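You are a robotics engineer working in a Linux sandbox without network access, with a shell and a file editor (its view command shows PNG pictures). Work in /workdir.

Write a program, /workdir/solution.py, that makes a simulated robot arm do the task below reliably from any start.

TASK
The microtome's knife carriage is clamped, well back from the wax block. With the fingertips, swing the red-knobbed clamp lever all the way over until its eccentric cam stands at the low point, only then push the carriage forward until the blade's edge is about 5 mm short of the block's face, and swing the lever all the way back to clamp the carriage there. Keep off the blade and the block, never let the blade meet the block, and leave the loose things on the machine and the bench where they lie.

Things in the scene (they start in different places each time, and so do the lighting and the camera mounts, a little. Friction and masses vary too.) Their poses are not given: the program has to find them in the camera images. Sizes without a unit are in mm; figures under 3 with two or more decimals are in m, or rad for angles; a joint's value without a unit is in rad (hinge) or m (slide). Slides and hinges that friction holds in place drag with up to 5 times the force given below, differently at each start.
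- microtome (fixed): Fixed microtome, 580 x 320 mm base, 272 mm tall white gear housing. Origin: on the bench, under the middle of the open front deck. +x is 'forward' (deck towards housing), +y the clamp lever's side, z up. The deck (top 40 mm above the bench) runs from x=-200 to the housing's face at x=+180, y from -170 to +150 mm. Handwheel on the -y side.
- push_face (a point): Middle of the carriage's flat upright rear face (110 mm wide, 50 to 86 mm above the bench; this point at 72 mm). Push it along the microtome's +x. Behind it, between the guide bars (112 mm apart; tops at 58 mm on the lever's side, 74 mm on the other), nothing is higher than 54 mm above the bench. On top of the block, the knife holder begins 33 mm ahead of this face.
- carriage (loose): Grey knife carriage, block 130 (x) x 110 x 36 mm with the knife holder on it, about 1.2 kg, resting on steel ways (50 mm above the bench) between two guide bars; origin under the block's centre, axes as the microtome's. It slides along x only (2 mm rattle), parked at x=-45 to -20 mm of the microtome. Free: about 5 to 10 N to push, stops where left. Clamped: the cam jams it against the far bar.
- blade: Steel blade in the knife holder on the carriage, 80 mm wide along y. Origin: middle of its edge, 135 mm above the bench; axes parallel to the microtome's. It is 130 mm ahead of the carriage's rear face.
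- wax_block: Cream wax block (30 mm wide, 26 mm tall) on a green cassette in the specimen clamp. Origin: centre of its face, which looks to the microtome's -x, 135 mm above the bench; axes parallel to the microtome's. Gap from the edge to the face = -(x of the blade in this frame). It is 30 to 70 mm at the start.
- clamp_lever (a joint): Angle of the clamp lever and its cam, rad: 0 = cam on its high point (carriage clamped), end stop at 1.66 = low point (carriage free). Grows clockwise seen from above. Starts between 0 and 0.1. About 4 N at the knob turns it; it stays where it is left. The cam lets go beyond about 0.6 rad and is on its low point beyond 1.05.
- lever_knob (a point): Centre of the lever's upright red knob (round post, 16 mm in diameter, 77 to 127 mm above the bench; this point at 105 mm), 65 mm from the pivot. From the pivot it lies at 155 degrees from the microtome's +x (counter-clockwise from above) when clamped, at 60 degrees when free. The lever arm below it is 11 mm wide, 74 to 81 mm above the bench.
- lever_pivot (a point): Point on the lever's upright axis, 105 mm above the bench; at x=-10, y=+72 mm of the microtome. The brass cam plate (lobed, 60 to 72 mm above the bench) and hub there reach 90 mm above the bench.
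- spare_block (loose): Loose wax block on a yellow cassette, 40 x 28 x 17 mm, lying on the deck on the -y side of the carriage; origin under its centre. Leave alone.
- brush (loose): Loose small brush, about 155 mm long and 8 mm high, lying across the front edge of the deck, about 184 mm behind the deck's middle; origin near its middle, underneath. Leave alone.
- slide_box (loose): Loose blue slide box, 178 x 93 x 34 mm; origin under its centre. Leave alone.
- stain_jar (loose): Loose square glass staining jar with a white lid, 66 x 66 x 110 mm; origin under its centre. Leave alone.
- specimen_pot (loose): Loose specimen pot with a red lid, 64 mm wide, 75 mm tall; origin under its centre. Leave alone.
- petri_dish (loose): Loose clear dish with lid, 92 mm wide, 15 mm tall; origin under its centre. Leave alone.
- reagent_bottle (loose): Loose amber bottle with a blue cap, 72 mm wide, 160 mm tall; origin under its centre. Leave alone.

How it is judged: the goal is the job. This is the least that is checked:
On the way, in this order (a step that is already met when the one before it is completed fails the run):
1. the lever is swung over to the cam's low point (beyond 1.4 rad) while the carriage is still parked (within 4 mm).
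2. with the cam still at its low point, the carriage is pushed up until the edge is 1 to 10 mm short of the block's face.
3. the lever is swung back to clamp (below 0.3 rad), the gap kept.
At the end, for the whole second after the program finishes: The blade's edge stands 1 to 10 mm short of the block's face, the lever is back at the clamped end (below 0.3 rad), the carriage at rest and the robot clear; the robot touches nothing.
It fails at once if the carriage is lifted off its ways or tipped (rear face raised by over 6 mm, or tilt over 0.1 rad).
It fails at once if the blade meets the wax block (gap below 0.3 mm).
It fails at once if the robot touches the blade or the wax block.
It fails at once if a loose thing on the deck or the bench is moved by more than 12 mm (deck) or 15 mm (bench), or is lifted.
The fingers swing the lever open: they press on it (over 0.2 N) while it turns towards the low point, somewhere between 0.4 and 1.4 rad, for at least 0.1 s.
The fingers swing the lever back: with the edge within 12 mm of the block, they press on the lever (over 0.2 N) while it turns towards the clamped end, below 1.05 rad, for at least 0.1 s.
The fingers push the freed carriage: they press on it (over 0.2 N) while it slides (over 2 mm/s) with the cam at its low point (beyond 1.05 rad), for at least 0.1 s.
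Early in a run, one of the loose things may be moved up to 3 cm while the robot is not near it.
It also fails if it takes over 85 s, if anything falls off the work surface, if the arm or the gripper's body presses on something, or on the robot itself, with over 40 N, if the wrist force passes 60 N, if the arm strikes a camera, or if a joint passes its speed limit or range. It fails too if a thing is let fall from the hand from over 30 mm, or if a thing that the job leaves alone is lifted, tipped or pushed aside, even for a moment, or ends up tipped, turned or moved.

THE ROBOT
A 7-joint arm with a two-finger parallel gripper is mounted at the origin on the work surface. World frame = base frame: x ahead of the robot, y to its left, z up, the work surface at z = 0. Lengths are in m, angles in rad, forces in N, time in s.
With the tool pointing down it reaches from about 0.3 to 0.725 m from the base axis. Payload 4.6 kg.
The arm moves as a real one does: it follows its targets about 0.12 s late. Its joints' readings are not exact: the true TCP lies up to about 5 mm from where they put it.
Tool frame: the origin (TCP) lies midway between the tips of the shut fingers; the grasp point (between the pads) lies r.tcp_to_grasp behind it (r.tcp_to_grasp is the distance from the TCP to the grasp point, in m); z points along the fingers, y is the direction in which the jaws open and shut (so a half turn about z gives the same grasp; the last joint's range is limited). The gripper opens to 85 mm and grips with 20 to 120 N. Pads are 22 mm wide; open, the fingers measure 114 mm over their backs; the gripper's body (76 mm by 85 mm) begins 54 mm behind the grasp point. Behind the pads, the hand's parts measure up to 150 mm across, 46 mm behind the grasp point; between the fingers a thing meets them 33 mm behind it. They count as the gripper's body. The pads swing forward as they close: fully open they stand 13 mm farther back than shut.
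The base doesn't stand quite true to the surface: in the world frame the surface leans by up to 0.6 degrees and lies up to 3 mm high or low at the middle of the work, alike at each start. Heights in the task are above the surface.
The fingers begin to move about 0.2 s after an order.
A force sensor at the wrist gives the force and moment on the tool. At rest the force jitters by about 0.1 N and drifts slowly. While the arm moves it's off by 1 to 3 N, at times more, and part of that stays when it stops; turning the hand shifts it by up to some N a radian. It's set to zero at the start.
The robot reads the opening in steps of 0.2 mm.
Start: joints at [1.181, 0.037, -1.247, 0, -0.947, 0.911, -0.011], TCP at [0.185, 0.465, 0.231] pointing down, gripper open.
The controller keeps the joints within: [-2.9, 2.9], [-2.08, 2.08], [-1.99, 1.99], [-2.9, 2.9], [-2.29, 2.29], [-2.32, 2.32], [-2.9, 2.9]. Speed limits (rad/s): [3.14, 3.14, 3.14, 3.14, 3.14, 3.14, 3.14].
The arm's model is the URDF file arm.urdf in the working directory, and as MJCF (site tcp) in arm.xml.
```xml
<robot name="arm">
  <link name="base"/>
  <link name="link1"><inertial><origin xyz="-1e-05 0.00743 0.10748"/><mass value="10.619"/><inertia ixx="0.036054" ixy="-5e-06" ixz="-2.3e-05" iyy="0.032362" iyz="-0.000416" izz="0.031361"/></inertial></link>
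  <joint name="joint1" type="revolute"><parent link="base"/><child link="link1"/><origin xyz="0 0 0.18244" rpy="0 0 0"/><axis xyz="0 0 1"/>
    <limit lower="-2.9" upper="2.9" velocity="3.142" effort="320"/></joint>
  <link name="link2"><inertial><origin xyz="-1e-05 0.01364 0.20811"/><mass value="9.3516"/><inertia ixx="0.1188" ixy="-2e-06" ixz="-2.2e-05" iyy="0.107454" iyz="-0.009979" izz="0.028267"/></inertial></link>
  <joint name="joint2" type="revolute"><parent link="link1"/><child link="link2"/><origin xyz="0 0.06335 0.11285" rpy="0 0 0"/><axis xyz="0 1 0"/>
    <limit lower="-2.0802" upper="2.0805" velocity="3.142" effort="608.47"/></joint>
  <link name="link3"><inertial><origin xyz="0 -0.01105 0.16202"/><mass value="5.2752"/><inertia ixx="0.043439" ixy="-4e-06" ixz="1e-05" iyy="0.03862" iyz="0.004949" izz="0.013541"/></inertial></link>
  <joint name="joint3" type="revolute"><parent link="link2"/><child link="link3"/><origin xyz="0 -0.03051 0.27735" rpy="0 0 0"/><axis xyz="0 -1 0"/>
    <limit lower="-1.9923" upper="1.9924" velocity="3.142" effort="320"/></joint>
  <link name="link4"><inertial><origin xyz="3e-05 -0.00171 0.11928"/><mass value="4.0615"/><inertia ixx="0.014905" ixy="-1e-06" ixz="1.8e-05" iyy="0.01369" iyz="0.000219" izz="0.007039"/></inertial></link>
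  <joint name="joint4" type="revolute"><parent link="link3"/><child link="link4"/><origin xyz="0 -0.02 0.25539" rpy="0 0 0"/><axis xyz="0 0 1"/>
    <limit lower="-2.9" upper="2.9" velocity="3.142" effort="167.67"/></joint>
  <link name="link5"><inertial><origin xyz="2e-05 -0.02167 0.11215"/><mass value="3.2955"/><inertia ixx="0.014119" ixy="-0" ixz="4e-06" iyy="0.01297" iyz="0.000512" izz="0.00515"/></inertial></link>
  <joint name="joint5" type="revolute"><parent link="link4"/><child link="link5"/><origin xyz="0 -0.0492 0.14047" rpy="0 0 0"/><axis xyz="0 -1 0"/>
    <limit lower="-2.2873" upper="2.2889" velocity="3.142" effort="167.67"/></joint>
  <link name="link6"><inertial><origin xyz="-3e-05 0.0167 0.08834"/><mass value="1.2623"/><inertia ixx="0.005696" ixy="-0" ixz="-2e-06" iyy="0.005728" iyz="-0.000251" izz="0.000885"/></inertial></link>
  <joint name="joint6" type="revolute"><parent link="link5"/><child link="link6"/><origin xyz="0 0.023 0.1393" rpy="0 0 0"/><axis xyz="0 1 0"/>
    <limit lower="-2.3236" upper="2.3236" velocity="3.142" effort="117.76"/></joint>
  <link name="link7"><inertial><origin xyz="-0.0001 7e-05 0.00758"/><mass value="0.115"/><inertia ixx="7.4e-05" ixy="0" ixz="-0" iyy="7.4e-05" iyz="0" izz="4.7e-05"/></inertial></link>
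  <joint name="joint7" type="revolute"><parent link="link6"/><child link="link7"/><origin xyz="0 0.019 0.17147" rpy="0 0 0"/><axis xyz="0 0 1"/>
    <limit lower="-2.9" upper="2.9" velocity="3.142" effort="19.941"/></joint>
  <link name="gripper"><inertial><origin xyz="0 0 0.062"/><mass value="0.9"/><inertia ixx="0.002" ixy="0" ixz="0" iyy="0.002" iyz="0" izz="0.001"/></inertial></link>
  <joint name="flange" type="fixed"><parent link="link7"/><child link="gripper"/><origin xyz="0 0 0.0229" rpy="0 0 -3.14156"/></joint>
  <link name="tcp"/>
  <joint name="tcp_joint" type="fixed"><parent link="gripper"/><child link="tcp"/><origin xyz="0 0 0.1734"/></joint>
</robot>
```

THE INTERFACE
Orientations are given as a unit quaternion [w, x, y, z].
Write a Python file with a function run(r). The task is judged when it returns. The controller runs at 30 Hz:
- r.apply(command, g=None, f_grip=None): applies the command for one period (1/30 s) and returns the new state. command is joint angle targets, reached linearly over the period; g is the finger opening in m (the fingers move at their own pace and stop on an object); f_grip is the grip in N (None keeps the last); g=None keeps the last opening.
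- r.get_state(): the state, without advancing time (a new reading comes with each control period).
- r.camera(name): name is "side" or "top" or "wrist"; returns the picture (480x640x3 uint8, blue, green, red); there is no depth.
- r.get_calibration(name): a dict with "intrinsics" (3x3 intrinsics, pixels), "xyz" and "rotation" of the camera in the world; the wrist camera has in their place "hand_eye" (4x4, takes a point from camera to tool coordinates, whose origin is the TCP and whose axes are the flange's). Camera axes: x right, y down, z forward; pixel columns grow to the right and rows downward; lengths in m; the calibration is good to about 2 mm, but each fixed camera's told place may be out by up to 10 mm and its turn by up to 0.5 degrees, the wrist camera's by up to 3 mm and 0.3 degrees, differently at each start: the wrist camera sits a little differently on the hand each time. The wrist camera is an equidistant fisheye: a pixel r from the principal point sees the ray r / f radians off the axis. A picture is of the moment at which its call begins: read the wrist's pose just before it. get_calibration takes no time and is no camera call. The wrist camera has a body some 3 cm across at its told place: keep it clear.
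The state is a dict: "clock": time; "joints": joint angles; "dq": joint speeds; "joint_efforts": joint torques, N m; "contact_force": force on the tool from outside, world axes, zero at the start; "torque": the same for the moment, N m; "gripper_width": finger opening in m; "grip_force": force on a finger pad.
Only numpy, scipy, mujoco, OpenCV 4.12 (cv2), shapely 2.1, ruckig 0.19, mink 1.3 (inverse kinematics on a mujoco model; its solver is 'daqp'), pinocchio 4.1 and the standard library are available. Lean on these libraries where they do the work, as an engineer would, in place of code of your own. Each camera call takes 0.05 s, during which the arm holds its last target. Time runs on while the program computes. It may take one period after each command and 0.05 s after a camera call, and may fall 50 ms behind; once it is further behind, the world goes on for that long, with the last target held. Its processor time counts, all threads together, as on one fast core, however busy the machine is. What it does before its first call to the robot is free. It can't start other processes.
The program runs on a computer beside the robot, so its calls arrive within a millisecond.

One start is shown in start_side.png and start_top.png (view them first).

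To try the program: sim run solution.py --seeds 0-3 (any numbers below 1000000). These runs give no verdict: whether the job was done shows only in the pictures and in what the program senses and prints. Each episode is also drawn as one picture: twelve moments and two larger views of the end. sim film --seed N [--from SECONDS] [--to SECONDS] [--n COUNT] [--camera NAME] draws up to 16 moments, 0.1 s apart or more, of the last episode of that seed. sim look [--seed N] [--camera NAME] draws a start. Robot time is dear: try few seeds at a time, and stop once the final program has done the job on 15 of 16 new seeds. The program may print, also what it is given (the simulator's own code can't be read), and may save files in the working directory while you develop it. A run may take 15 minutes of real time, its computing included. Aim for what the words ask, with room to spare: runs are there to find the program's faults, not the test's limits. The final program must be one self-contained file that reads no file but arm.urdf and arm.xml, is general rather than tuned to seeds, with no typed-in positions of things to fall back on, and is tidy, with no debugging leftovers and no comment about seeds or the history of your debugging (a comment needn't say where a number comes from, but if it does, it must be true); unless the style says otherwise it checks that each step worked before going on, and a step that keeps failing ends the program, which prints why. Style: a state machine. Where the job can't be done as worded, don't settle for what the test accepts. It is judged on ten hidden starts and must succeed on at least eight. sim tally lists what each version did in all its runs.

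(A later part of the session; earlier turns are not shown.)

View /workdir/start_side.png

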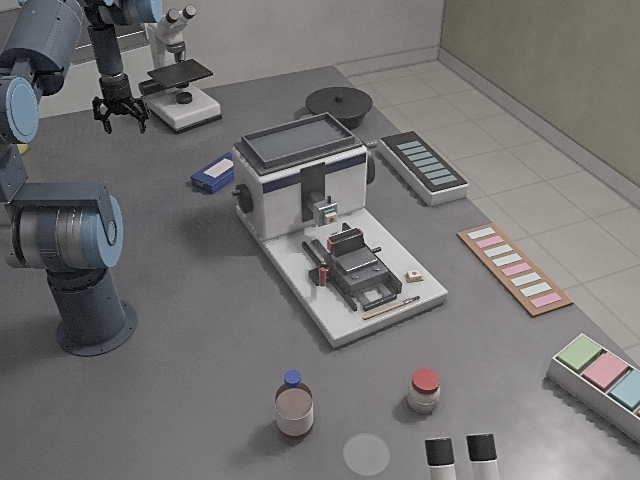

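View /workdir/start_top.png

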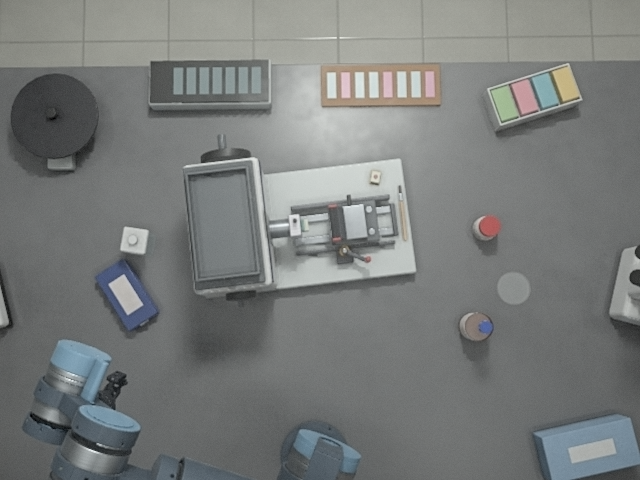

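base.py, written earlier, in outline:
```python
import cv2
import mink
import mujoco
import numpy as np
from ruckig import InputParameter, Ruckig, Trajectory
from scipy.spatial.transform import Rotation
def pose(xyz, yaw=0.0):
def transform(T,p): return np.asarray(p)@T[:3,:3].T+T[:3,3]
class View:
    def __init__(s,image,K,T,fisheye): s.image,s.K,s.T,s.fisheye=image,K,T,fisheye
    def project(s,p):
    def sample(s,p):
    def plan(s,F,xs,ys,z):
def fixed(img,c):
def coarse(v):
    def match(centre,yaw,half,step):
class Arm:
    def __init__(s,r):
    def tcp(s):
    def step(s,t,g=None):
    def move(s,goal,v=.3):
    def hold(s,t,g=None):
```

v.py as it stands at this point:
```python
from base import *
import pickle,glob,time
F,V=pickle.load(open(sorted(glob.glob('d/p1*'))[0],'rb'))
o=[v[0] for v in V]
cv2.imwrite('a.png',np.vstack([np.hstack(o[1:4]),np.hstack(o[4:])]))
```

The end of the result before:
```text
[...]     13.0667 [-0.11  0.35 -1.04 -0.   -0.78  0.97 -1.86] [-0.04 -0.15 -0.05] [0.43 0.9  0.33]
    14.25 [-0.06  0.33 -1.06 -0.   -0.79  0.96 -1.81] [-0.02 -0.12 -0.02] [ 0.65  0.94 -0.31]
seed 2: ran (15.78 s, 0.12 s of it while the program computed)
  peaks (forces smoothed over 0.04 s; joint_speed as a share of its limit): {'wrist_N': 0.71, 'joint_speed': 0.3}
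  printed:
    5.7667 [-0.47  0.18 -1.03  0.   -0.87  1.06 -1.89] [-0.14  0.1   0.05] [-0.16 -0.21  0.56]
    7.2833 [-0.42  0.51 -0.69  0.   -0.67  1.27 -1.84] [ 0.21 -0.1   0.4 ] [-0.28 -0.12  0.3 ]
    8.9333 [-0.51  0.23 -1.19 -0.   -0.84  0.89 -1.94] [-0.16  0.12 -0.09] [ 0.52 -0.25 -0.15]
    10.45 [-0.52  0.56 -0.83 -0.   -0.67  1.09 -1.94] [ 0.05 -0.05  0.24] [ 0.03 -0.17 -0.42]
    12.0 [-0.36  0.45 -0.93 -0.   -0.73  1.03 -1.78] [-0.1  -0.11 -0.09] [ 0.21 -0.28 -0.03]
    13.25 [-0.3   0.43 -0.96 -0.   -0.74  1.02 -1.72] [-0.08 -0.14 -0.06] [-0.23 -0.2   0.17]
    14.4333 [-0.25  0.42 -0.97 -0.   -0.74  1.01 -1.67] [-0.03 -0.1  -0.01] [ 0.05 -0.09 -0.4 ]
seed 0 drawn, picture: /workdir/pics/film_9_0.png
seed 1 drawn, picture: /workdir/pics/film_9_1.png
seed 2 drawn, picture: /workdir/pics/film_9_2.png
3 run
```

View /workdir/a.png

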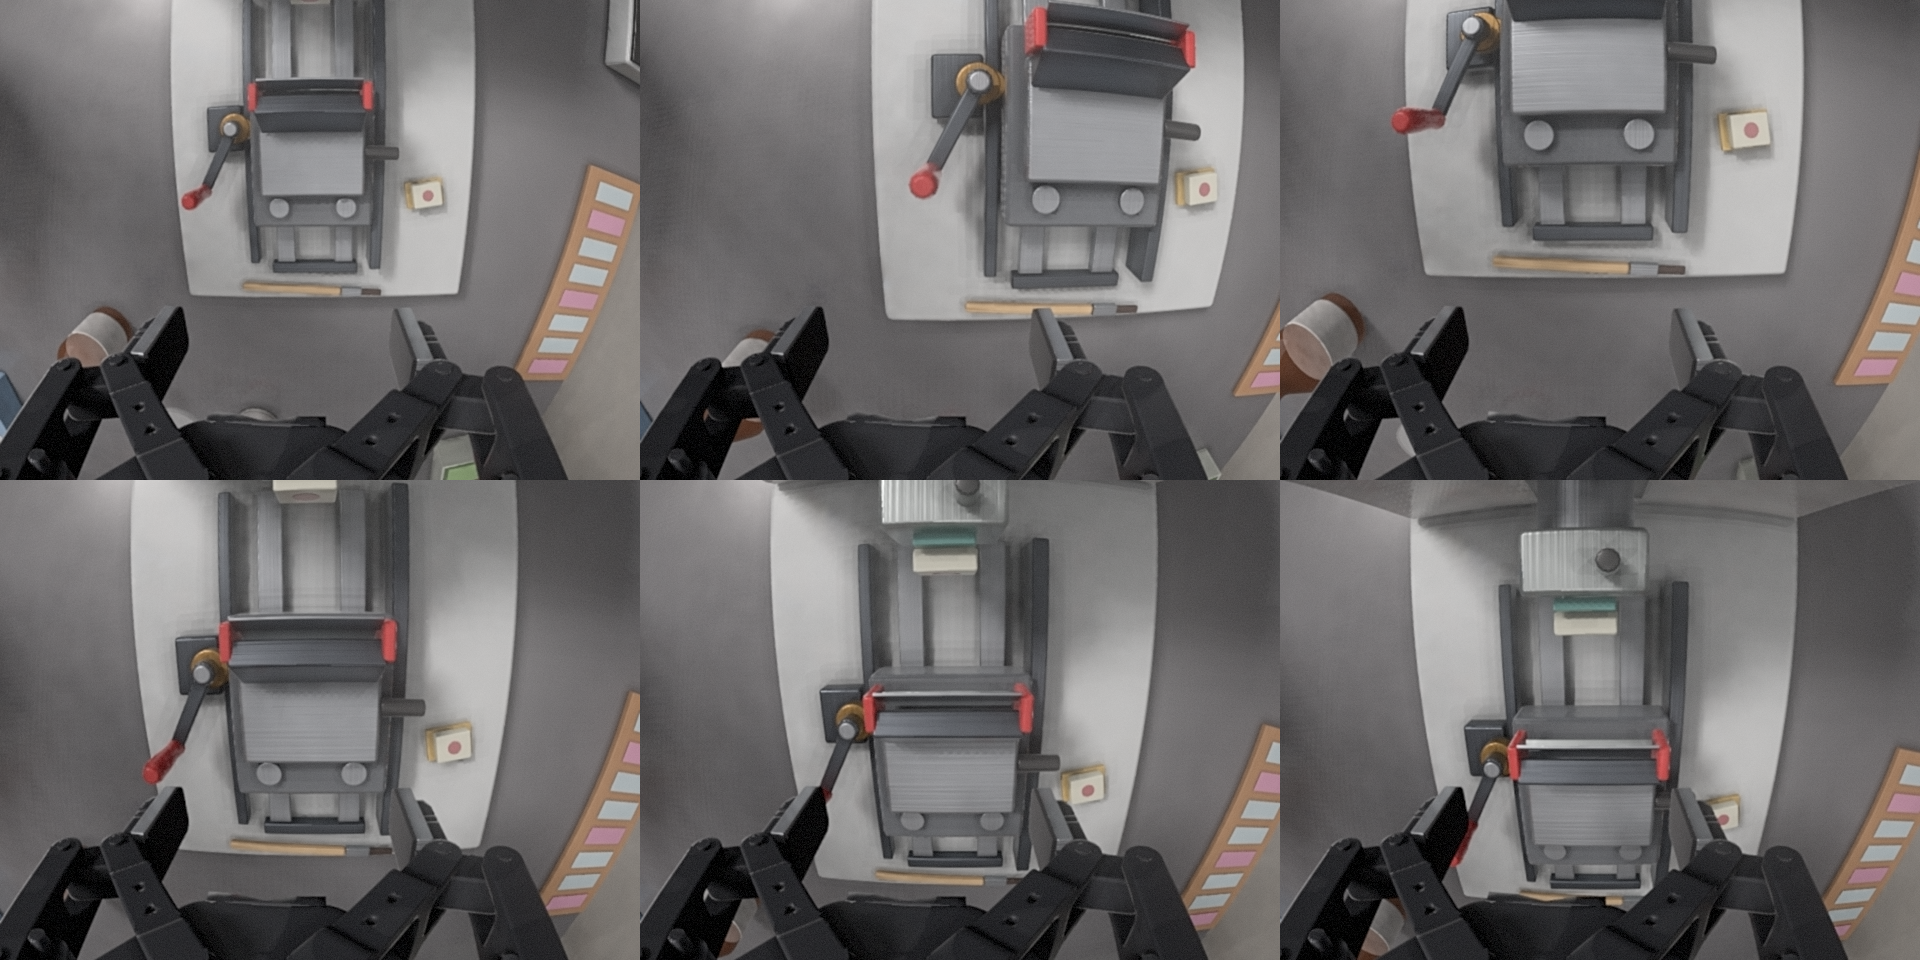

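```bash
cd /workdir; cat > v.py <<'E'
from base import *
import pickle,glob,time
from scipy.optimize import least_squares
from scipy.ndimage import gaussian_filter1d
def edges(v,F,reach):
    P=[];N=[]
    for x in np.arange(-.185,.08,.01):
        P+=[(x,.15,.04),(x,-.17,.04)];N+=[(0,1,0),(0,-1,0)]
    for y in np.arange(-.155,.14,.01): P.append((-.2,y,.04));N.append((-1,0,0))
    P=np.array(P);N=np.array(N,float); s=np.arange(-reach,reach,.00025)
    pts=P[:,None]+s[None,:,None]*N[:,None]
    g=v.sample(transform(F,pts)).min(2).astype(float); d=-gaussian_filter1d(g,3,axis=1,order=1)
    k=d.argmax(1); ok=(g.min(1)>0)
    return transform(F,pts[np.arange(len(P)),k])[ok],P[ok],N[ok],np.tile(v.T[:3,3],(ok.sum(),1))
def fit(V,F,n):
    p=np.r_[F[:3,3],np.arctan2(F[1,0],F[0,0]),0,0,0]
    def fr(p):
        p=np.r_[p,0,0,0]; F=pose(p[:3]); F[:3,:3]=Rotation.from_euler('ZYX',[p[3],p[5],p[6]]).as_matrix(); return F,p[4]
    p=p[:n]
    for reach in(.03,.005):
        W,P,N,C=map(np.vstack,zip(*[edges(v,F,reach) for v in V]))
        def res(p):
            F,w=fr(p);I=np.linalg.inv(F); a=transform(I,C);b=transform(I,W); h=a+(b-a)*((.04-a[:,2])/(b-a)[:,2])[:,None]
            return (((h-P)*N).sum(1)-w)*1e3
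        o=least_squares(res,p,loss='soft_l1' if reach>.01 else 'cauchy',f_scale=.5);p=o.x;F=fr(p)[0]
    print(n,(p*1e3).round(1),np.median(abs(o.fun)).round(2),(abs(o.fun)<1).mean().round(2))
    return F
if __name__=='__main__':
  rows=[];r2=[]
  for f in sorted(glob.glob('d/p1*')):
    F,V=pickle.load(open(f,'rb')); V=[View(*v,True) for v in V]; print(F[:3,3])
    fit(V[1:2],F,4);fit(V[:4],F,5);fit(V[:4],F,7);fit(V[2:4],F,4);F=fit(V[:4],F,4)
    rows.append(np.hstack([v.plan(F,np.arange(-.01,.13,.00025),np.arange(.06,-.06,-.00025),.135) for v in V[4:]]))
    r2.append(np.hstack([v.plan(F,np.arange(-.13,.01,.00025),np.arange(.13,-.06,-.00025)[:520]-dy,z) for v,z,dy in ((V[2],.127,0),(V[2],.09,0),(V[3],.086,.065))]))
    print([transform(np.linalg.inv(F),v.T[:3,3]).round(3) for v in V[2:]])
  cv2.imwrite('a.png',np.vstack(rows));cv2.imwrite('b.png',np.vstack(r2))
E
python3 v.py
```

View /workdir/a.png

View /workdir/b.png

```text
[ 0.59437017 -0.04019749  0.        ]
4 [ 602.9  -56.4   -6.4 1759.6] 0.13 0.99
5 [ 6.0280e+02 -5.5400e+01 -2.7000e+00  1.7582e+03 -1.1000e+00] 0.35 0.98
7 [ 6.0230e+02 -5.5900e+01 -2.8000e+00  1.7611e+03 -1.3000e+00 -2.6000e+00
 -1.0100e+01] 0.19 0.98
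4 [ 603.4  -55.    -4.3 1758. ] 0.2 0.84
4 [ 603.2  -55.2   -4.7 1758.3] 0.27 0.91
[array([-0.034,  0.085,  0.317]), array([-0.074, -0.005,  0.317]), array([ 0.036, -0.006,  0.327]), array([ 0.076, -0.006,  0.327]), array([ 0.106, -0.006,  0.327])]
[ 0.60031939 -0.15592168  0.        ]
4 [ 591.8 -154.    -7.1 1429.6] 0.19 1.0
5 [ 5.9190e+02 -1.5350e+02 -2.9000e+00  1.4282e+03 -1.4000e+00] 0.34 0.92
7 [ 5.9130e+02 -1.5390e+02 -3.1000e+00  1.4321e+03 -1.2000e+00 -8.3000e+00
 -1.0900e+01] 0.17 0.99
4 [ 592.5 -153.3   -5.  1428.4] 0.28 0.85
4 [ 592.3 -153.4   -5.3 1429.6] 0.31 0.85
[array([-0.051,  0.071,  0.318]), array([-0.092, -0.019,  0.318]), array([ 0.018, -0.02 ,  0.328]), array([ 0.058, -0.02 ,  0.328]), array([ 0.088, -0.02 ,  0.328])]
[ 0.61860823 -0.15695468  0.        ]
4 [ 612.2 -157.5   -5.7 1405.2] 0.08 1.0
5 [ 6.1250e+02 -1.5700e+02 -3.5000e+00  1.4049e+03 -8.0000e-01] 0.3 0.97
7 [ 6.121e+02 -1.572e+02 -2.900e+00  1.406e+03 -1.000e+00 -6.200e+00
 -5.300e+00] 0.22 0.99
4 [ 613.1 -156.9   -4.6 1404.1] 0.26 0.96
4 [ 612.6 -157.    -5.  1405.1] 0.31 0.96
[array([-0.048,  0.074,  0.317]), array([-0.09 , -0.016,  0.318]), array([ 0.02 , -0.018,  0.327]), array([ 0.06 , -0.018,  0.327]), array([ 0.09 , -0.019,  0.327])]
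```

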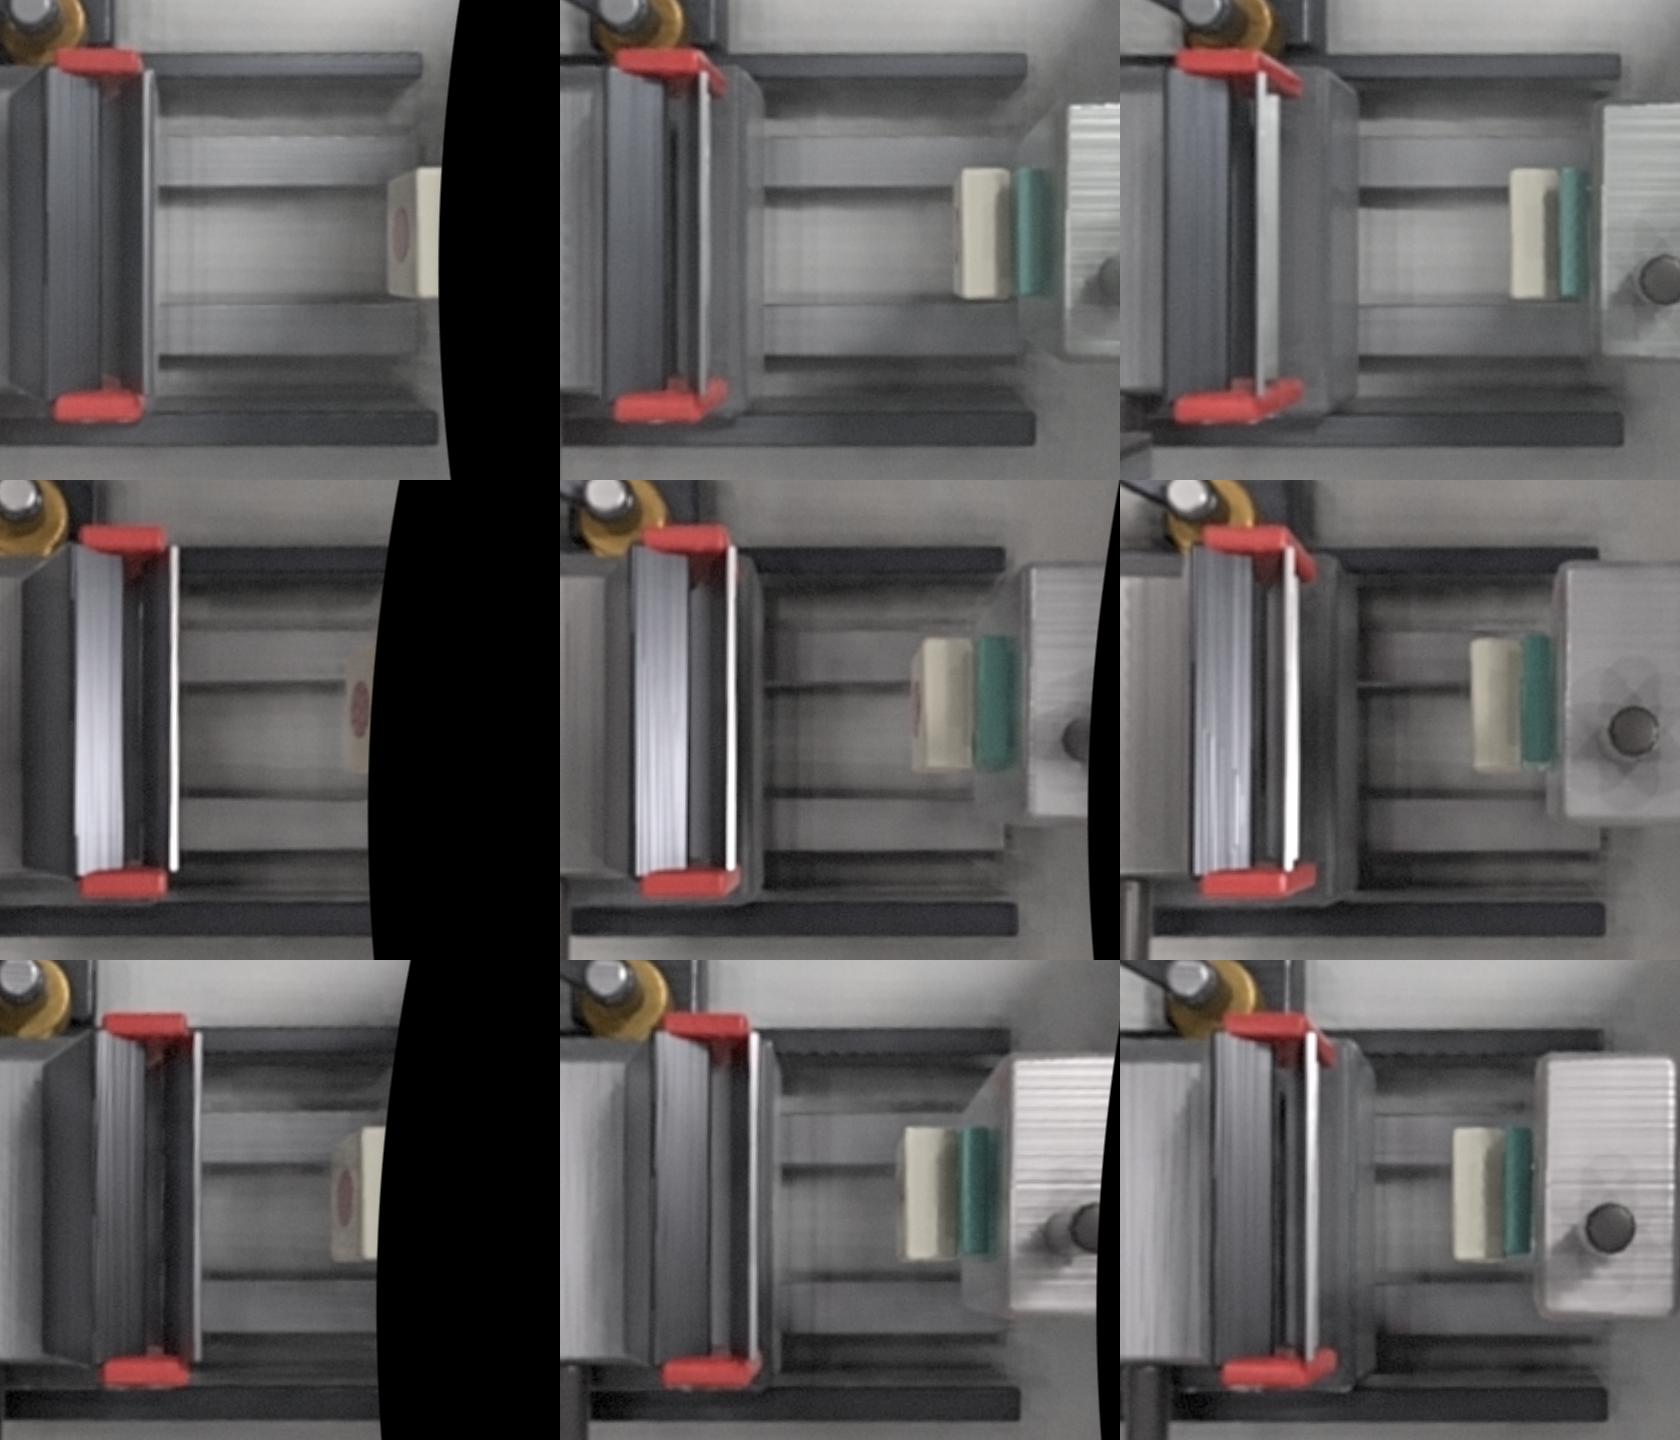

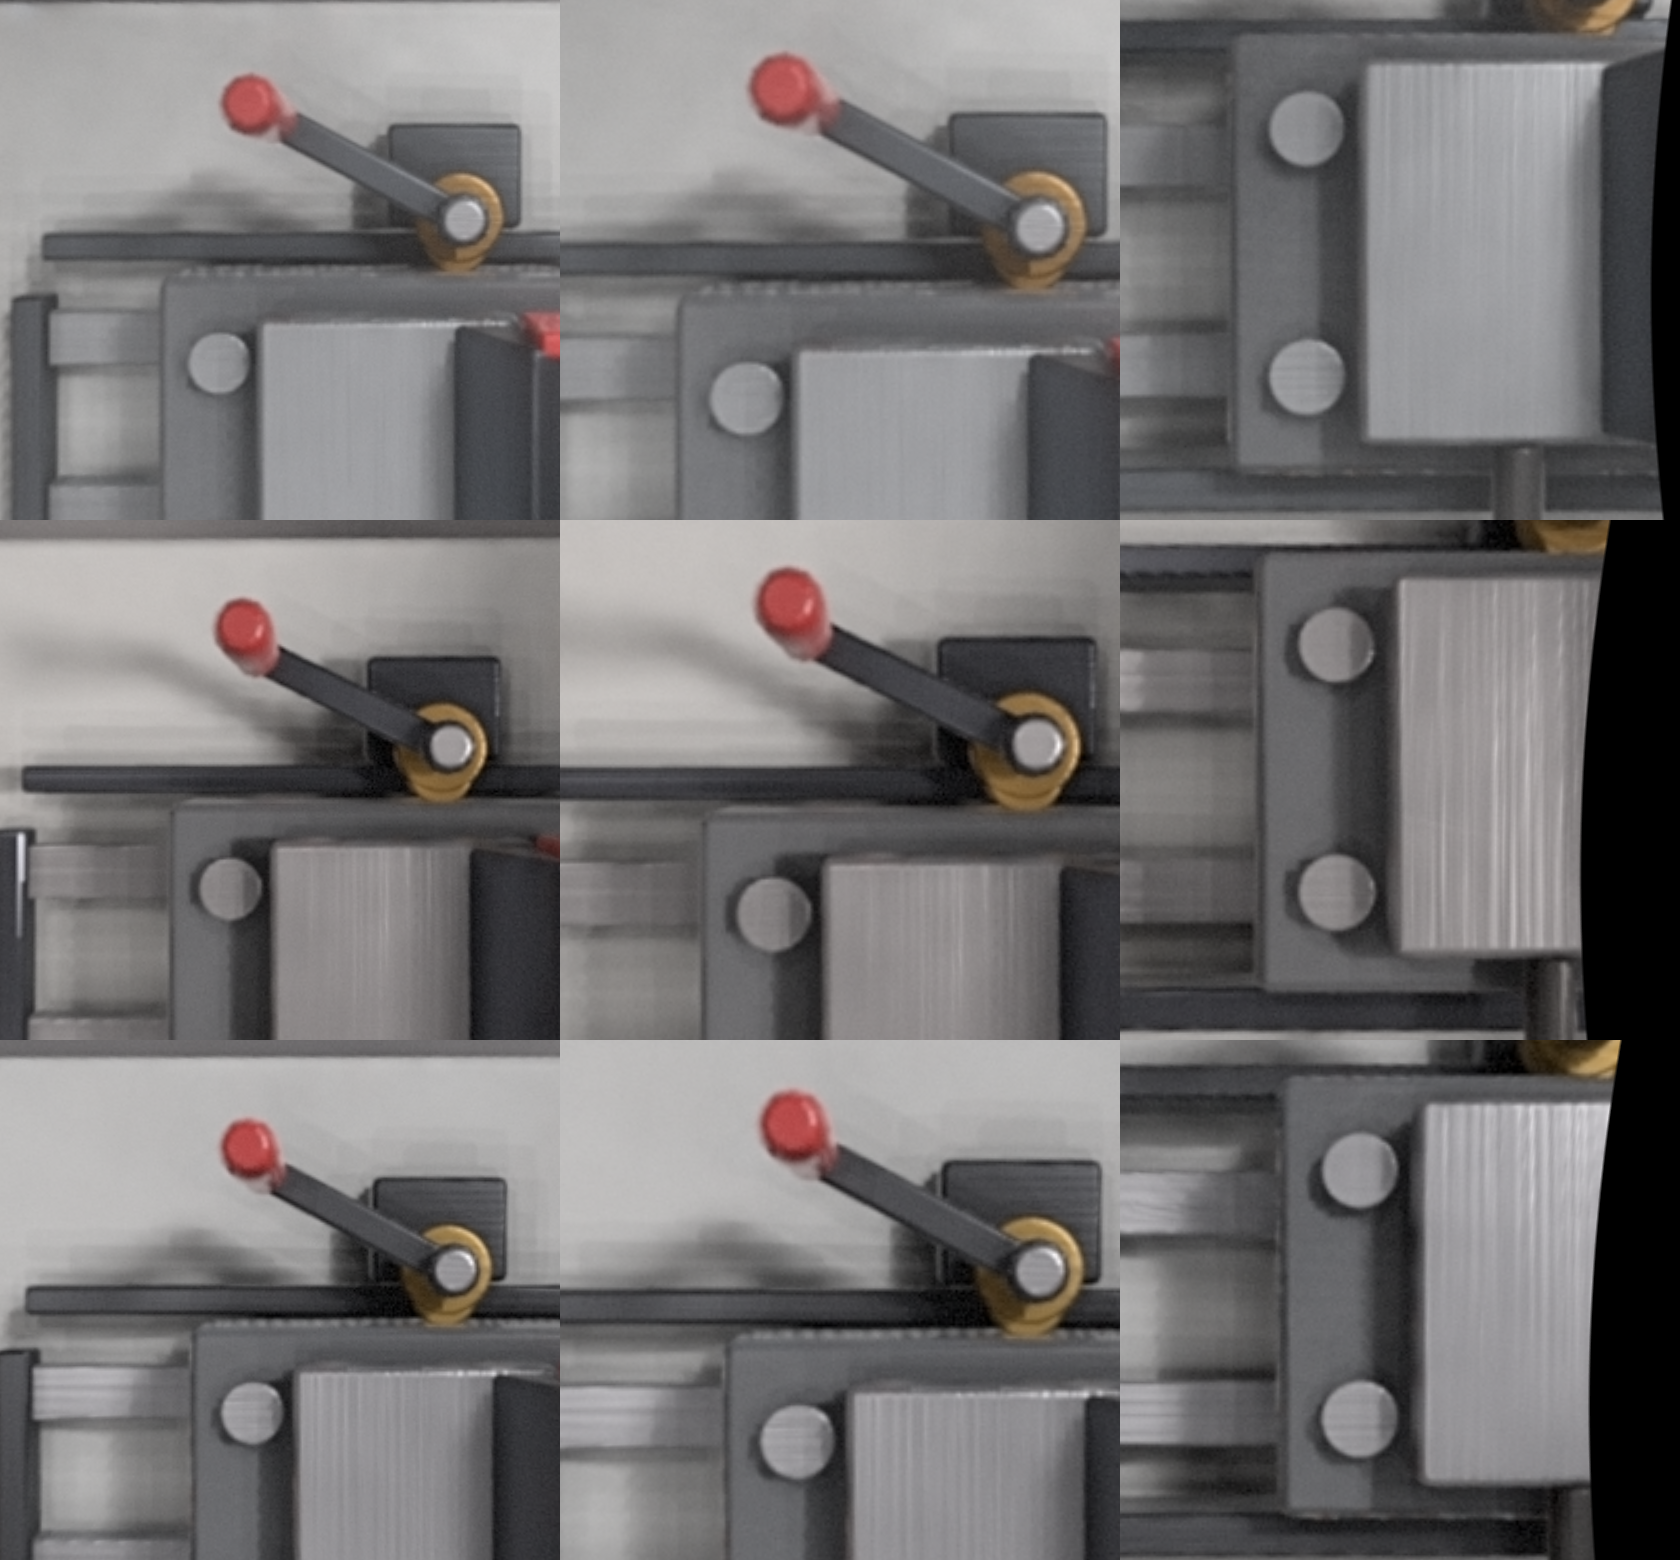

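```bash
cd /workdir; cat > solution.py <<'E'
"""Unclamp a microtome's knife carriage, push it up to the wax block and clamp it again.

The top camera finds the microtome roughly. The wrist camera refines its pose and measures the
lever's angle and the blade's gap after every action. Units are m, rad, N and s; positions are
in the microtome's frame unless they are said to be in the world.
"""
from enum import Enum, auto

import cv2
import mink
import mujoco
import numpy as np
from ruckig import InputParameter, Ruckig, Trajectory
from scipy.ndimage import gaussian_filter1d
from scipy.optimize import least_squares
from scipy.spatial.transform import Rotation

cv2.setNumThreads(1)

# The microtome's shape.
DECK_Z, DECK_REAR, DECK_RIGHT, DECK_LEFT = 0.040, -0.200, -0.170, 0.150
DECK_ROUNDING = 0.0011          # the rounded rim shows this far inside the deck's outline
PIVOT = np.array([-0.010, 0.072])
LEVER_LENGTH, KNOB_RADIUS, KNOB_TOP = 0.065, 0.008, 0.127
CLAMPED_BEARING = np.radians(155)
LEVER_CLAMPED, LEVER_FREE = 0.0, 1.66
BLADE_Z, BLOCK_TOP = 0.135, 0.148
REAR_FACE_TO_EDGE = 0.130
GUARD_TO_EDGE = 0.0244          # from the rear ends of the blade's two red guards
FACE_TO_CASSETTE = 0.012

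# The hand.
DT = 1 / 30
LAG_STEPS = 4
TOOL_DOWN = np.diag([1.0, -1.0, -1.0, 1.0])
PAD_HALF_WIDTH = 0.011
GRIP = 100.0
FORK_OPENING = 0.034            # the jaws straddle the knob loosely and drive it with one pad

# The plan.
TRANSIT_Z, SURVEY_Z, HOVER_Z, LEVER_Z, PUSH_Z = 0.350, 0.270, 0.180, 0.099, 0.069
GAP_GOAL, GAP_TOLERANCE = 0.005, 0.001
GAP_ACCEPTED = (0.0025, 0.0075)
FIRST_PUSH_GAP = 0.013          # leaves room for the hand-eye error, which this push reveals
LEVER_TOLERANCE = 0.10
FREE_FORCE, DESCENT_FORCE, WORK_FORCE, END_STOP_FORCE = 15.0, 8.0, 38.0, 6.0
MAX_TRIES, MAX_PUSHES = 3, 4


class Failure(Exception):
    """The job cannot go on."""


class NotSeen(Failure):
    """A picture does not show what was looked for."""


# ---------------------------------------------------------------- geometry

def pose(xyz, yaw=0.0):
    matrix = np.eye(4)
    matrix[:3, :3] = Rotation.from_euler("z", yaw).as_matrix()
    matrix[:3, 3] = xyz
    return matrix


def place_of(matrix):
    """(x, y, z, yaw) of a pose."""
    return np.r_[matrix[:3, 3], np.arctan2(matrix[1, 0], matrix[0, 0])]


def transform(matrix, points):
    return np.asarray(points) @ matrix[:3, :3].T + matrix[:3, 3]


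def lever_place(angle, z):
    """The hand's (x, y, z, yaw) on the knob's circle, jaws along it, camera over the pivot."""
    bearing = CLAMPED_BEARING - angle
    return np.r_[PIVOT + LEVER_LENGTH * np.array([np.cos(bearing), np.sin(bearing)]),
                 z, bearing - np.pi]


# ---------------------------------------------------------------- vision

class View:
    """A picture with the pose of its camera in the world."""

    def __init__(self, image, intrinsics, camera, fisheye):
        self.image, self.intrinsics, self.camera, self.fisheye = image, intrinsics, camera, fisheye

    def sample(self, frame, points):
        """Colours at a 2-D array of points of a frame; black outside the picture."""
        rays = transform(np.linalg.inv(self.camera) @ frame, points)
        if self.fisheye:
            radius = np.maximum(np.hypot(rays[..., 0], rays[..., 1]), 1e-9)
            scale = np.arctan2(radius, rays[..., 2]) / radius
        else:
            scale = 1 / rays[..., 2]
        pixels = rays[..., :2] * scale[..., None] * self.intrinsics[0, 0] + self.intrinsics[:2, 2]
        colours = cv2.remap(self.image, pixels.astype(np.float32), None, cv2.INTER_LINEAR)
        return colours.astype(np.float32)

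    def plan(self, frame, xs, ys, z):
        """The picture laid on a level plane of a frame: a row for each y, a column for each x."""
        x, y = np.meshgrid(xs, ys)
        return self.sample(frame, np.dstack([x, y, np.full_like(x, z)]))


def redness(bgr):
    return bgr[..., 2] - np.maximum(bgr[..., 0], bgr[..., 1])


def greenness(bgr):
    return bgr[..., 1] - bgr[..., 2]


def creaminess(bgr):
    return (bgr[..., 1] + bgr[..., 2]) / 2 - bgr[..., 0]


def rising_edge(xs, profile, min_contrast, name):
    """The x at which a profile rises half way from its background to its peak."""
    profile = gaussian_filter1d(profile, 1.5)
    peak = profile.argmax()
    background = np.percentile(profile[:peak + 1], 20)
    if profile[peak] - background < min_contrast:
        raise NotSeen(f"cannot see {name}")
    half = (profile[peak] + background) / 2
    i = np.flatnonzero(profile[:peak] < half)[-1]
    return np.interp(half, profile[i:i + 2], xs[i:i + 2])


def find_deck(view):
    """The microtome's rough pose in the world: a bright deck with a dark track along it."""
    def match(centre, yaw, reach, step):
        frame = pose(centre, yaw)
        grid = np.arange(-reach, reach, step)
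        picture = np.log(view.plan(frame, grid, grid, DECK_Z)[..., 1] + 30)
        x, y = np.meshgrid(np.arange(DECK_REAR - 0.025, 0.15, step),
                           np.arange(DECK_RIGHT - 0.025, DECK_LEFT + 0.025, step))
        deck = (x > DECK_REAR) & (y > DECK_RIGHT) & (y < DECK_LEFT)
        track = (x > -0.16) & (x < 0.11) & (abs(y) < 0.068)
        scores = cv2.matchTemplate(picture, np.float32(deck & ~track), cv2.TM_CCOEFF_NORMED)
        _, score, _, (i, j) = cv2.minMaxLoc(scores)
        return score, tuple(transform(frame, [grid[i] - x[0, 0], grid[j] - y[0, 0], 0])), yaw

    eye, axis = view.camera[:3, 3], view.camera[:3, 2]
    middle = eye - axis * eye[2] / axis[2]
    _, centre, yaw = max(match(middle, a, 0.55, 0.008) for a in np.radians(np.arange(-180, 180, 5)))
    score, centre, yaw = max(match(centre, yaw + a, 0.26, 0.002)
                             for a in np.radians(np.arange(-4, 5)))
    if score < 0.35:
        raise NotSeen("cannot see the microtome from above")
    return pose(centre, yaw)


def rim_points(view, frame, reach):
    """Search across the deck's rim. Returns points seen (world), points expected and normals."""
    stations = [(x, y, DECK_Z, 0, np.sign(y), 0)
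                for x in np.arange(DECK_REAR + 0.015, 0.08, 0.01) for y in (DECK_RIGHT, DECK_LEFT)]
    stations += [(DECK_REAR, y, DECK_Z, -1, 0, 0)
                 for y in np.arange(DECK_RIGHT + 0.015, DECK_LEFT - 0.01, 0.01)]
    outline, normals = np.hsplit(np.array(stations), 2)
    expected = outline - DECK_ROUNDING * normals
    lines = expected[:, None] + np.arange(-reach, reach, 0.00025)[:, None] * normals[:, None]
    whiteness = view.sample(frame, lines).min(axis=2)
    steepest = gaussian_filter1d(whiteness, 3, axis=1, order=1).argmin(axis=1)
    seen = transform(frame, lines[np.arange(len(lines)), steepest])
    in_picture = whiteness.min(axis=1) > 0
    return seen[in_picture], expected[in_picture], normals[in_picture]


def fit_deck(views, frame):
    """Refine the microtome's pose on the three free sides of its deck."""
    def misfit(place, rims):
        to_deck = np.linalg.inv(pose(place[:3], place[3]))
        errors = []
        for view, (seen, expected, normals) in zip(views, rims):
            eye = transform(to_deck, view.camera[:3, 3])
            rays = transform(to_deck, seen) - eye
            hits = eye + rays * (DECK_Z - eye[2]) / rays[:, 2:]
            errors.append(((hits - expected) * normals).sum(axis=1))
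        return np.concatenate(errors)

    for reach, loss in ((0.035, "soft_l1"), (0.012, "soft_l1"), (0.004, "cauchy")):
        rims = [rim_points(view, frame, reach) for view in views]
        fit = least_squares(misfit, place_of(frame), args=(rims,), loss=loss, f_scale=0.0005)
        frame = pose(fit.x[:3], fit.x[3])
    normals = np.vstack([rim[2] for rim in rims])
    _, support = np.unique(normals[abs(fit.fun) < 0.0015], axis=0, return_counts=True)
    if len(support) < 3 or support.min() < 12:
        raise NotSeen("cannot make out the deck's rim")
    return frame


def lever_angle(view, frame):
    """The lever's angle, seen from above the pivot, whence the knob leans straight outward."""
    angles = np.arange(LEVER_CLAMPED - 0.35, LEVER_FREE + 0.35, 0.004)
    bearing, radius = np.meshgrid(CLAMPED_BEARING - angles,
                                  LEVER_LENGTH + np.linspace(-0.004, 0.004, 17))
    points = np.dstack([PIVOT[0] + radius * np.cos(bearing), PIVOT[1] + radius * np.sin(bearing),
                        np.full_like(radius, KNOB_TOP)])
    profile = redness(view.sample(frame, points)).mean(axis=0)
    first = rising_edge(angles, profile, 25, "the lever's knob")
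    last = rising_edge(angles[::-1], profile[::-1], 25, "the lever's knob")
    if abs((last - first) * LEVER_LENGTH - 2 * KNOB_RADIUS) > 0.006:
        raise NotSeen("the red patch on the lever's circle is not of the knob's size")
    return (first + last) / 2


def blade_edge(view, frame):
    """The x of the blade's edge, from its red guards: the steel itself shows only when it glints."""
    xs = np.arange(-0.025, 0.110, 0.00025)
    ends = []
    for side in (-1, 1):
        red = redness(view.plan(frame, xs, side * np.arange(0.036, 0.050, 0.0005), BLADE_Z))
        middle_rows = np.argsort(red.sum(axis=1))[-5:]
        ends.append(rising_edge(xs, red[middle_rows].mean(axis=0), 25, "the blade's guards"))
    if np.ptp(ends) > 0.004:
        raise NotSeen("the blade's two guards do not line up")
    return np.mean(ends) + GUARD_TO_EDGE


def block_face(view, frame):
    """The x of the wax block's face, seen from above: cream in front of the green cassette."""
    ys = np.arange(-0.010, 0.010, 0.0005)
    xs = np.arange(0.045, 0.135, 0.00025)
    green = greenness(view.plan(frame, xs, ys, BLOCK_TOP)).mean(axis=0)
    expected = rising_edge(xs, green, 10, "the green cassette") - FACE_TO_CASSETTE
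    xs = expected + np.arange(-0.004, 0.004, 0.00025)
    cream = creaminess(view.plan(frame, xs, ys, BLOCK_TOP)).mean(axis=0)
    face = rising_edge(xs, cream, 4, "the wax block")
    if abs(face - expected) > 0.002:
        raise NotSeen("the block's face does not agree with its cassette")
    return face


# ---------------------------------------------------------------- motion

class Arm:
    """Moves the hand, pointing down, between places (x, y, z, yaw) in the world."""

    def __init__(self, robot):
        model = mujoco.MjModel.from_xml_path("arm.xml")
        self.commanded, self.measured = mink.Configuration(model), mink.Configuration(model)
        self.hand_task = mink.FrameTask("tcp", "site", position_cost=1.0, orientation_cost=0.5)
        self.posture_task = mink.PostureTask(model, 2e-3 * np.array([0, 1, 1, 5, 1, 1, 0]))
        self.limits = [mink.ConfigurationLimit(model)]
        self.robot = robot
        self.state = robot.get_state()
        self.commanded.update(self.state["joints"])
        self.posture_task.set_target(self.state["joints"])
        self.target = place_of(self.tcp())
        self.opening = None

    def tcp(self):
        self.measured.update(self.state["joints"])
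        return self.measured.get_transform_frame_to_world("tcp", "site").as_matrix()

    def force(self):
        return np.array(self.state["contact_force"])

    def step(self, target):
        self.target = target
        self.hand_task.set_target(mink.SE3.from_matrix(pose(target[:3], target[3]) @ TOOL_DOWN))
        for _ in range(2):
            velocity = mink.solve_ik(self.commanded, [self.hand_task, self.posture_task], DT,
                                     "daqp", damping=1e-4, limits=self.limits)
            self.commanded.integrate_inplace(velocity, DT)
        if np.linalg.norm(self.hand_task.compute_error(self.commanded)[:3]) > 0.002:
            raise Failure("the microtome is out of the arm's reach")
        self.state = self.robot.apply(self.commanded.q, self.opening, GRIP)

    def hold(self, seconds):
        for _ in range(round(seconds / DT)):
            self.step(self.target)

    def wait_for_fingers(self):
        for _ in range(round(2.0 / DT)):
            if abs(self.state["gripper_width"] - self.opening) < 0.002:
                return
            self.step(self.target)
        raise Failure("the fingers do not reach their opening")

    def follow(self, path, length, speed, force_limit):
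        """Follow path(0..1). If the force changes by more than the limit, stop and return False."""
        motion, trajectory = InputParameter(1), Trajectory(1)
        length = max(length, 1e-6)
        motion.current_position, motion.target_position = [0.0], [length]
        motion.max_velocity, motion.max_acceleration, motion.max_jerk = [speed], [0.7], [4.0]
        Ruckig(1).calculate(motion, trajectory)
        initial_force = self.force()
        trail = [self.target]
        for t in np.arange(DT, trajectory.duration + DT, DT):
            trail.append(path(trajectory.at_time(min(t, trajectory.duration))[0][0] / length))
            self.step(trail[-1])
            if np.linalg.norm(self.force() - initial_force) > force_limit:
                for target in reversed(trail[-LAG_STEPS:-1]):   # back to where the lagging arm is
                    self.step(target)
                return False
        return True

    def line(self, goal, speed, force_limit):
        start, change = self.target, goal - self.target
        length = max(np.linalg.norm(change[:3]), 0.2 * abs(change[3]))
        return self.follow(lambda s: start + s * change, length, speed, force_limit)

    def travel(self, goal, speed=0.3, force_limit=FREE_FORCE):
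        if not self.line(goal, speed, force_limit):
            raise Failure("the hand met something on its way")

    def wrist_view(self):
        self.hold(0.4)
        calibration = self.robot.get_calibration("wrist")
        camera = self.tcp() @ calibration["hand_eye"]
        return View(self.robot.camera("wrist"), calibration["intrinsics"], camera, fisheye=True)

    def top_view(self):
        calibration = self.robot.get_calibration("top")
        camera = pose(calibration["xyz"])
        camera[:3, :3] = Rotation.from_quat(np.roll(calibration["rotation"], -1)).as_matrix()
        return View(self.robot.camera("top"), calibration["intrinsics"], camera, fisheye=False)


# ---------------------------------------------------------------- the job

class State(Enum):
    LOCATE = auto()
    SURVEY = auto()
    UNCLAMP = auto()
    GAUGE = auto()
    PUSH = auto()
    CLAMP = auto()
    VERIFY = auto()
    RETREAT = auto()
    DONE = auto()


class Job:
    """The state machine: each state's method does its step, checks it and names the next state."""

    def __init__(self, robot):
        self.arm = Arm(robot)
        hand_eye = robot.get_calibration("wrist")["hand_eye"]
        self.camera_offset = (TOOL_DOWN @ hand_eye)[:2, 3]
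        self.frame = None           # the microtome in the world
        self.lever = None           # the latest measurements
        self.edge_x = None
        self.face_x = None
        self.pushed_to = None       # the TCP's x at the end of the latest push
        self.pushes = 0

    def run(self):
        steps = {State.LOCATE: self.locate, State.SURVEY: self.survey, State.UNCLAMP: self.unclamp,
                 State.GAUGE: self.gauge, State.PUSH: self.push, State.CLAMP: self.clamp,
                 State.VERIFY: self.verify, State.RETREAT: self.retreat}
        state = State.LOCATE
        try:
            while state is not State.DONE:
                state = steps[state]()
        except Failure as failure:
            self.report(f"gave up in {state.name}: {failure}")

    # States.

    def locate(self):
        self.frame = self.retry(lambda _: find_deck(self.arm.top_view()))
        return State.SURVEY

    def survey(self):
        x, y, _, yaw = self.arm.target
        self.arm.travel(np.array([x, y, TRANSIT_Z, yaw]))
        self.arm.travel(self.world([DECK_REAR / 2, PIVOT[1], TRANSIT_Z, 0]))
        self.frame = self.inspect([-0.03, 0.02], SURVEY_Z, lambda view: fit_deck([view], self.frame))
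        self.frame = self.inspect([-0.08, 0.0], HOVER_Z, lambda view: fit_deck([view], self.frame))
        self.measure_lever()
        return State.UNCLAMP

    def unclamp(self):
        self.set_lever(LEVER_FREE)
        return State.GAUGE

    def gauge(self):
        return State.PUSH if self.measure_gap() > GAP_GOAL + GAP_TOLERANCE else State.CLAMP

    def push(self):
        if self.pushes == MAX_PUSHES:
            raise Failure(f"the carriage is still short of its place after {MAX_PUSHES} pushes")
        self.pushes += 1
        if self.pushed_to is None:
            contact = self.edge_x - REAR_FACE_TO_EDGE - PAD_HALF_WIDTH
            gap_left, run_up, speed = FIRST_PUSH_GAP, 0.012, 0.02
        else:
            contact = self.pushed_to
            gap_left, run_up, speed = GAP_GOAL, 0.007, 0.008
        end = contact + self.face_x - self.edge_x - gap_left
        if self.descend([contact - run_up, 0, PUSH_Z, 0], opening=0.0):
            if not self.arm.line(self.world([end, 0, PUSH_Z, 0]), speed, WORK_FORCE):
                self.report("the carriage resists")
            self.arm.hold(0.4)
            self.pushed_to = self.hand()[0]
            self.arm.line(self.world([self.pushed_to - 0.007, 0, PUSH_Z, 0]), 0.05, np.inf)
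        self.rise()
        return State.GAUGE

    def clamp(self):
        self.set_lever(LEVER_CLAMPED)
        return State.VERIFY

    def verify(self):
        gap = self.measure_gap()
        if gap < GAP_ACCEPTED[0]:
            raise Failure("the carriage is clamped with the blade too near the block")
        return State.RETREAT if gap <= GAP_ACCEPTED[1] else State.UNCLAMP

    def retreat(self):
        self.arm.travel(self.world([DECK_REAR / 2, PIVOT[1], SURVEY_Z, 0]))
        self.arm.hold(0.3)
        self.report("done")
        return State.DONE

    # Measuring.

    def retry(self, attempt):
        for number in range(MAX_TRIES - 1):
            try:
                return attempt(number)
            except NotSeen as reason:
                self.report(f"{reason}; looking again")
        return attempt(MAX_TRIES - 1)

    def inspect(self, camera_xy, hand_z, measure):
        """Measure with the wrist camera above a spot, shifting it a little for each new try."""
        def attempt(number):
            x, y = np.add(camera_xy, [0, 0.006 * number]) - self.camera_offset
            self.arm.travel(self.world([x, y, hand_z + 0.015 * number, 0]))
            return measure(self.arm.wrist_view())
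        return self.retry(attempt)

    def measure_lever(self):
        self.lever = self.inspect(PIVOT, HOVER_Z, lambda view: lever_angle(view, self.frame))
        self.report(f"lever at {self.lever:.3f} rad")

    def measure_gap(self):
        """Look from just beyond the block's face, so that its top edge is its outline."""
        self.arm.opening = 0.0
        camera_x = 0.095 if self.face_x is None else self.face_x + 0.005
        self.edge_x, self.face_x = self.inspect(
            [camera_x, 0], HOVER_Z,
            lambda view: (blade_edge(view, self.frame), block_face(view, self.frame)))
        gap = self.face_x - self.edge_x
        self.report(f"gap {1000 * gap:.1f} mm")
        return gap

    # Acting.

    def set_lever(self, goal):
        for _ in range(MAX_TRIES):
            if self.descend(lever_place(self.lever, LEVER_Z), FORK_OPENING):
                self.swing(goal)
            self.rise()
            self.measure_lever()
            if abs(self.lever - goal) < LEVER_TOLERANCE:
                return
        raise Failure(f"the lever stays at {self.lever:.2f} rad instead of {goal:.2f}")

    def swing(self, goal):
        """Drive the knob nearly to its end stop, feel for the stop, and take the pad off again."""
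        direction = np.sign(goal - self.lever)
        play = (FORK_OPENING / 2 - KNOB_RADIUS) / LEVER_LENGTH
        at_stop = goal + direction * play
        if self.arc(at_stop - direction * 0.12, 0.045, WORK_FORCE):
            self.arc(at_stop + direction * 0.12, 0.008, END_STOP_FORCE)
        self.arc(self.hand_angle() - direction * play, 0.045, np.inf)

    def arc(self, end, speed, force_limit):
        start = self.hand_angle()
        return self.arm.follow(lambda s: self.world(lever_place(start + s * (end - start), LEVER_Z)),
                               abs(end - start) * LEVER_LENGTH, speed, force_limit)

    def descend(self, place, opening):
        """Come down on a place from above. False if the fingers meet something."""
        x, y, _, yaw = place
        self.arm.opening = opening
        self.arm.travel(self.world([x, y, HOVER_Z, yaw]))
        self.arm.wait_for_fingers()
        self.arm.hold(0.1)
        arrived = self.arm.line(self.world(place), 0.08, DESCENT_FORCE)
        self.arm.hold(0.15)
        if not arrived:
            self.report("the fingers met something on the way down")
        return arrived

    def rise(self):
        x, y, _, yaw = self.hand()
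        self.arm.hold(0.15)
        self.arm.travel(self.world([x, y, HOVER_Z, yaw]))

    # Bookkeeping.

    def world(self, place):
        return np.r_[transform(self.frame, place[:3]), place_of(self.frame)[3] + place[3]]

    def hand(self):
        """The hand's commanded place in the microtome's frame."""
        return place_of(np.linalg.inv(self.frame) @ pose(self.arm.target[:3], self.arm.target[3]))

    def hand_angle(self):
        """The lever angle at which the knob would be midway between the jaws."""
        return CLAMPED_BEARING - np.pi - self.hand()[3]

    def report(self, text):
        print(f"{self.arm.state['clock']:5.1f} s  {text}")


def run(r):
    Job(r).run()
E
cat > tail.py <<'E'

import pickle
def run(r):
    log=[];views=[]
    j=Job(r); a=j.arm; st=a.step; wv=a.wrist_view
    def step(t):
        st(t); log.append(np.r_[a.state['clock'],t,place_of(a.tcp()),a.force(),a.state['gripper_width'],a.state['joints']])
    def w():
        v=wv(); views.append((v.image,v.intrinsics,v.camera,j.frame,a.state['clock'])); return v
    a.step=step;a.wrist_view=w
    try: j.run()
    finally:
        n='d/r_%d.pkl'%(r.get_calibration('top')['xyz'][0]*1e7); print(n,[place_of(v[3]).round(4) for v in views[:3]])
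        pickle.dump((j.frame,np.array(log),views),open(n,'wb'))
E
cat solution.py tail.py > dev.py; time sim run dev.py --seeds 0-1; python3 -c "import matplotlib"
```

```text
seed 0: ran (51.79 s, 0.06 s of it while the program computed)
  peaks (forces smoothed over 0.04 s; joint_speed as a share of its limit): {'wrist_N': 22.42, 'joint_speed': 0.52}
  printed:
      8.6 s  lever at 0.067 rad
     19.3 s  lever at 1.653 rad
     20.8 s  gap 33.6 mm
     28.9 s  gap 13.7 mm
     37.1 s  gap 5.0 mm
     47.5 s  lever at 0.011 rad
     49.0 s  gap 5.3 mm
     50.5 s  done
    d/r_3651339.pkl [array([ 0.6184, -0.1576,  0.    ,  1.3788]), array([ 0.6123, -0.1571, -0.003 ,  1.4052]), array([ 0.6127, -0.1575, -0.0032,  1.4041])]
seed 1: ran (53.49 s, 0.06 s of it while the program computed)
  peaks (forces smoothed over 0.04 s; joint_speed as a share of its limit): {'wrist_N': 25.29, 'joint_speed': 0.52}
  printed:
      8.4 s  lever at 0.075 rad
     19.2 s  lever at 1.652 rad
     20.7 s  gap 61.7 mm
     30.3 s  gap 13.2 mm
     38.4 s  gap 4.8 mm
     49.2 s  lever at 0.018 rad
     50.7 s  gap 4.9 mm
     52.2 s  done
    d/r_3416303.pkl [array([ 0.5942, -0.0393,  0.    ,  1.7453]), array([ 0.6028, -0.0557, -0.0032,  1.7592]), array([ 0.6028, -0.0558, -0.0034,  1.7589])]
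seed 0 drawn, picture: /workdir/pics/film_11_0.png
seed 1 drawn, picture: /workdir/pics/film_11_1.png
2 run

real	0m32.680s
user	0m0.025s
sys	0m0.004s
Traceback (most recent call last):
  File "<string>", line 1, in <module>
    import matplotlib
ModuleNotFoundError: No module named 'matplotlib'
```

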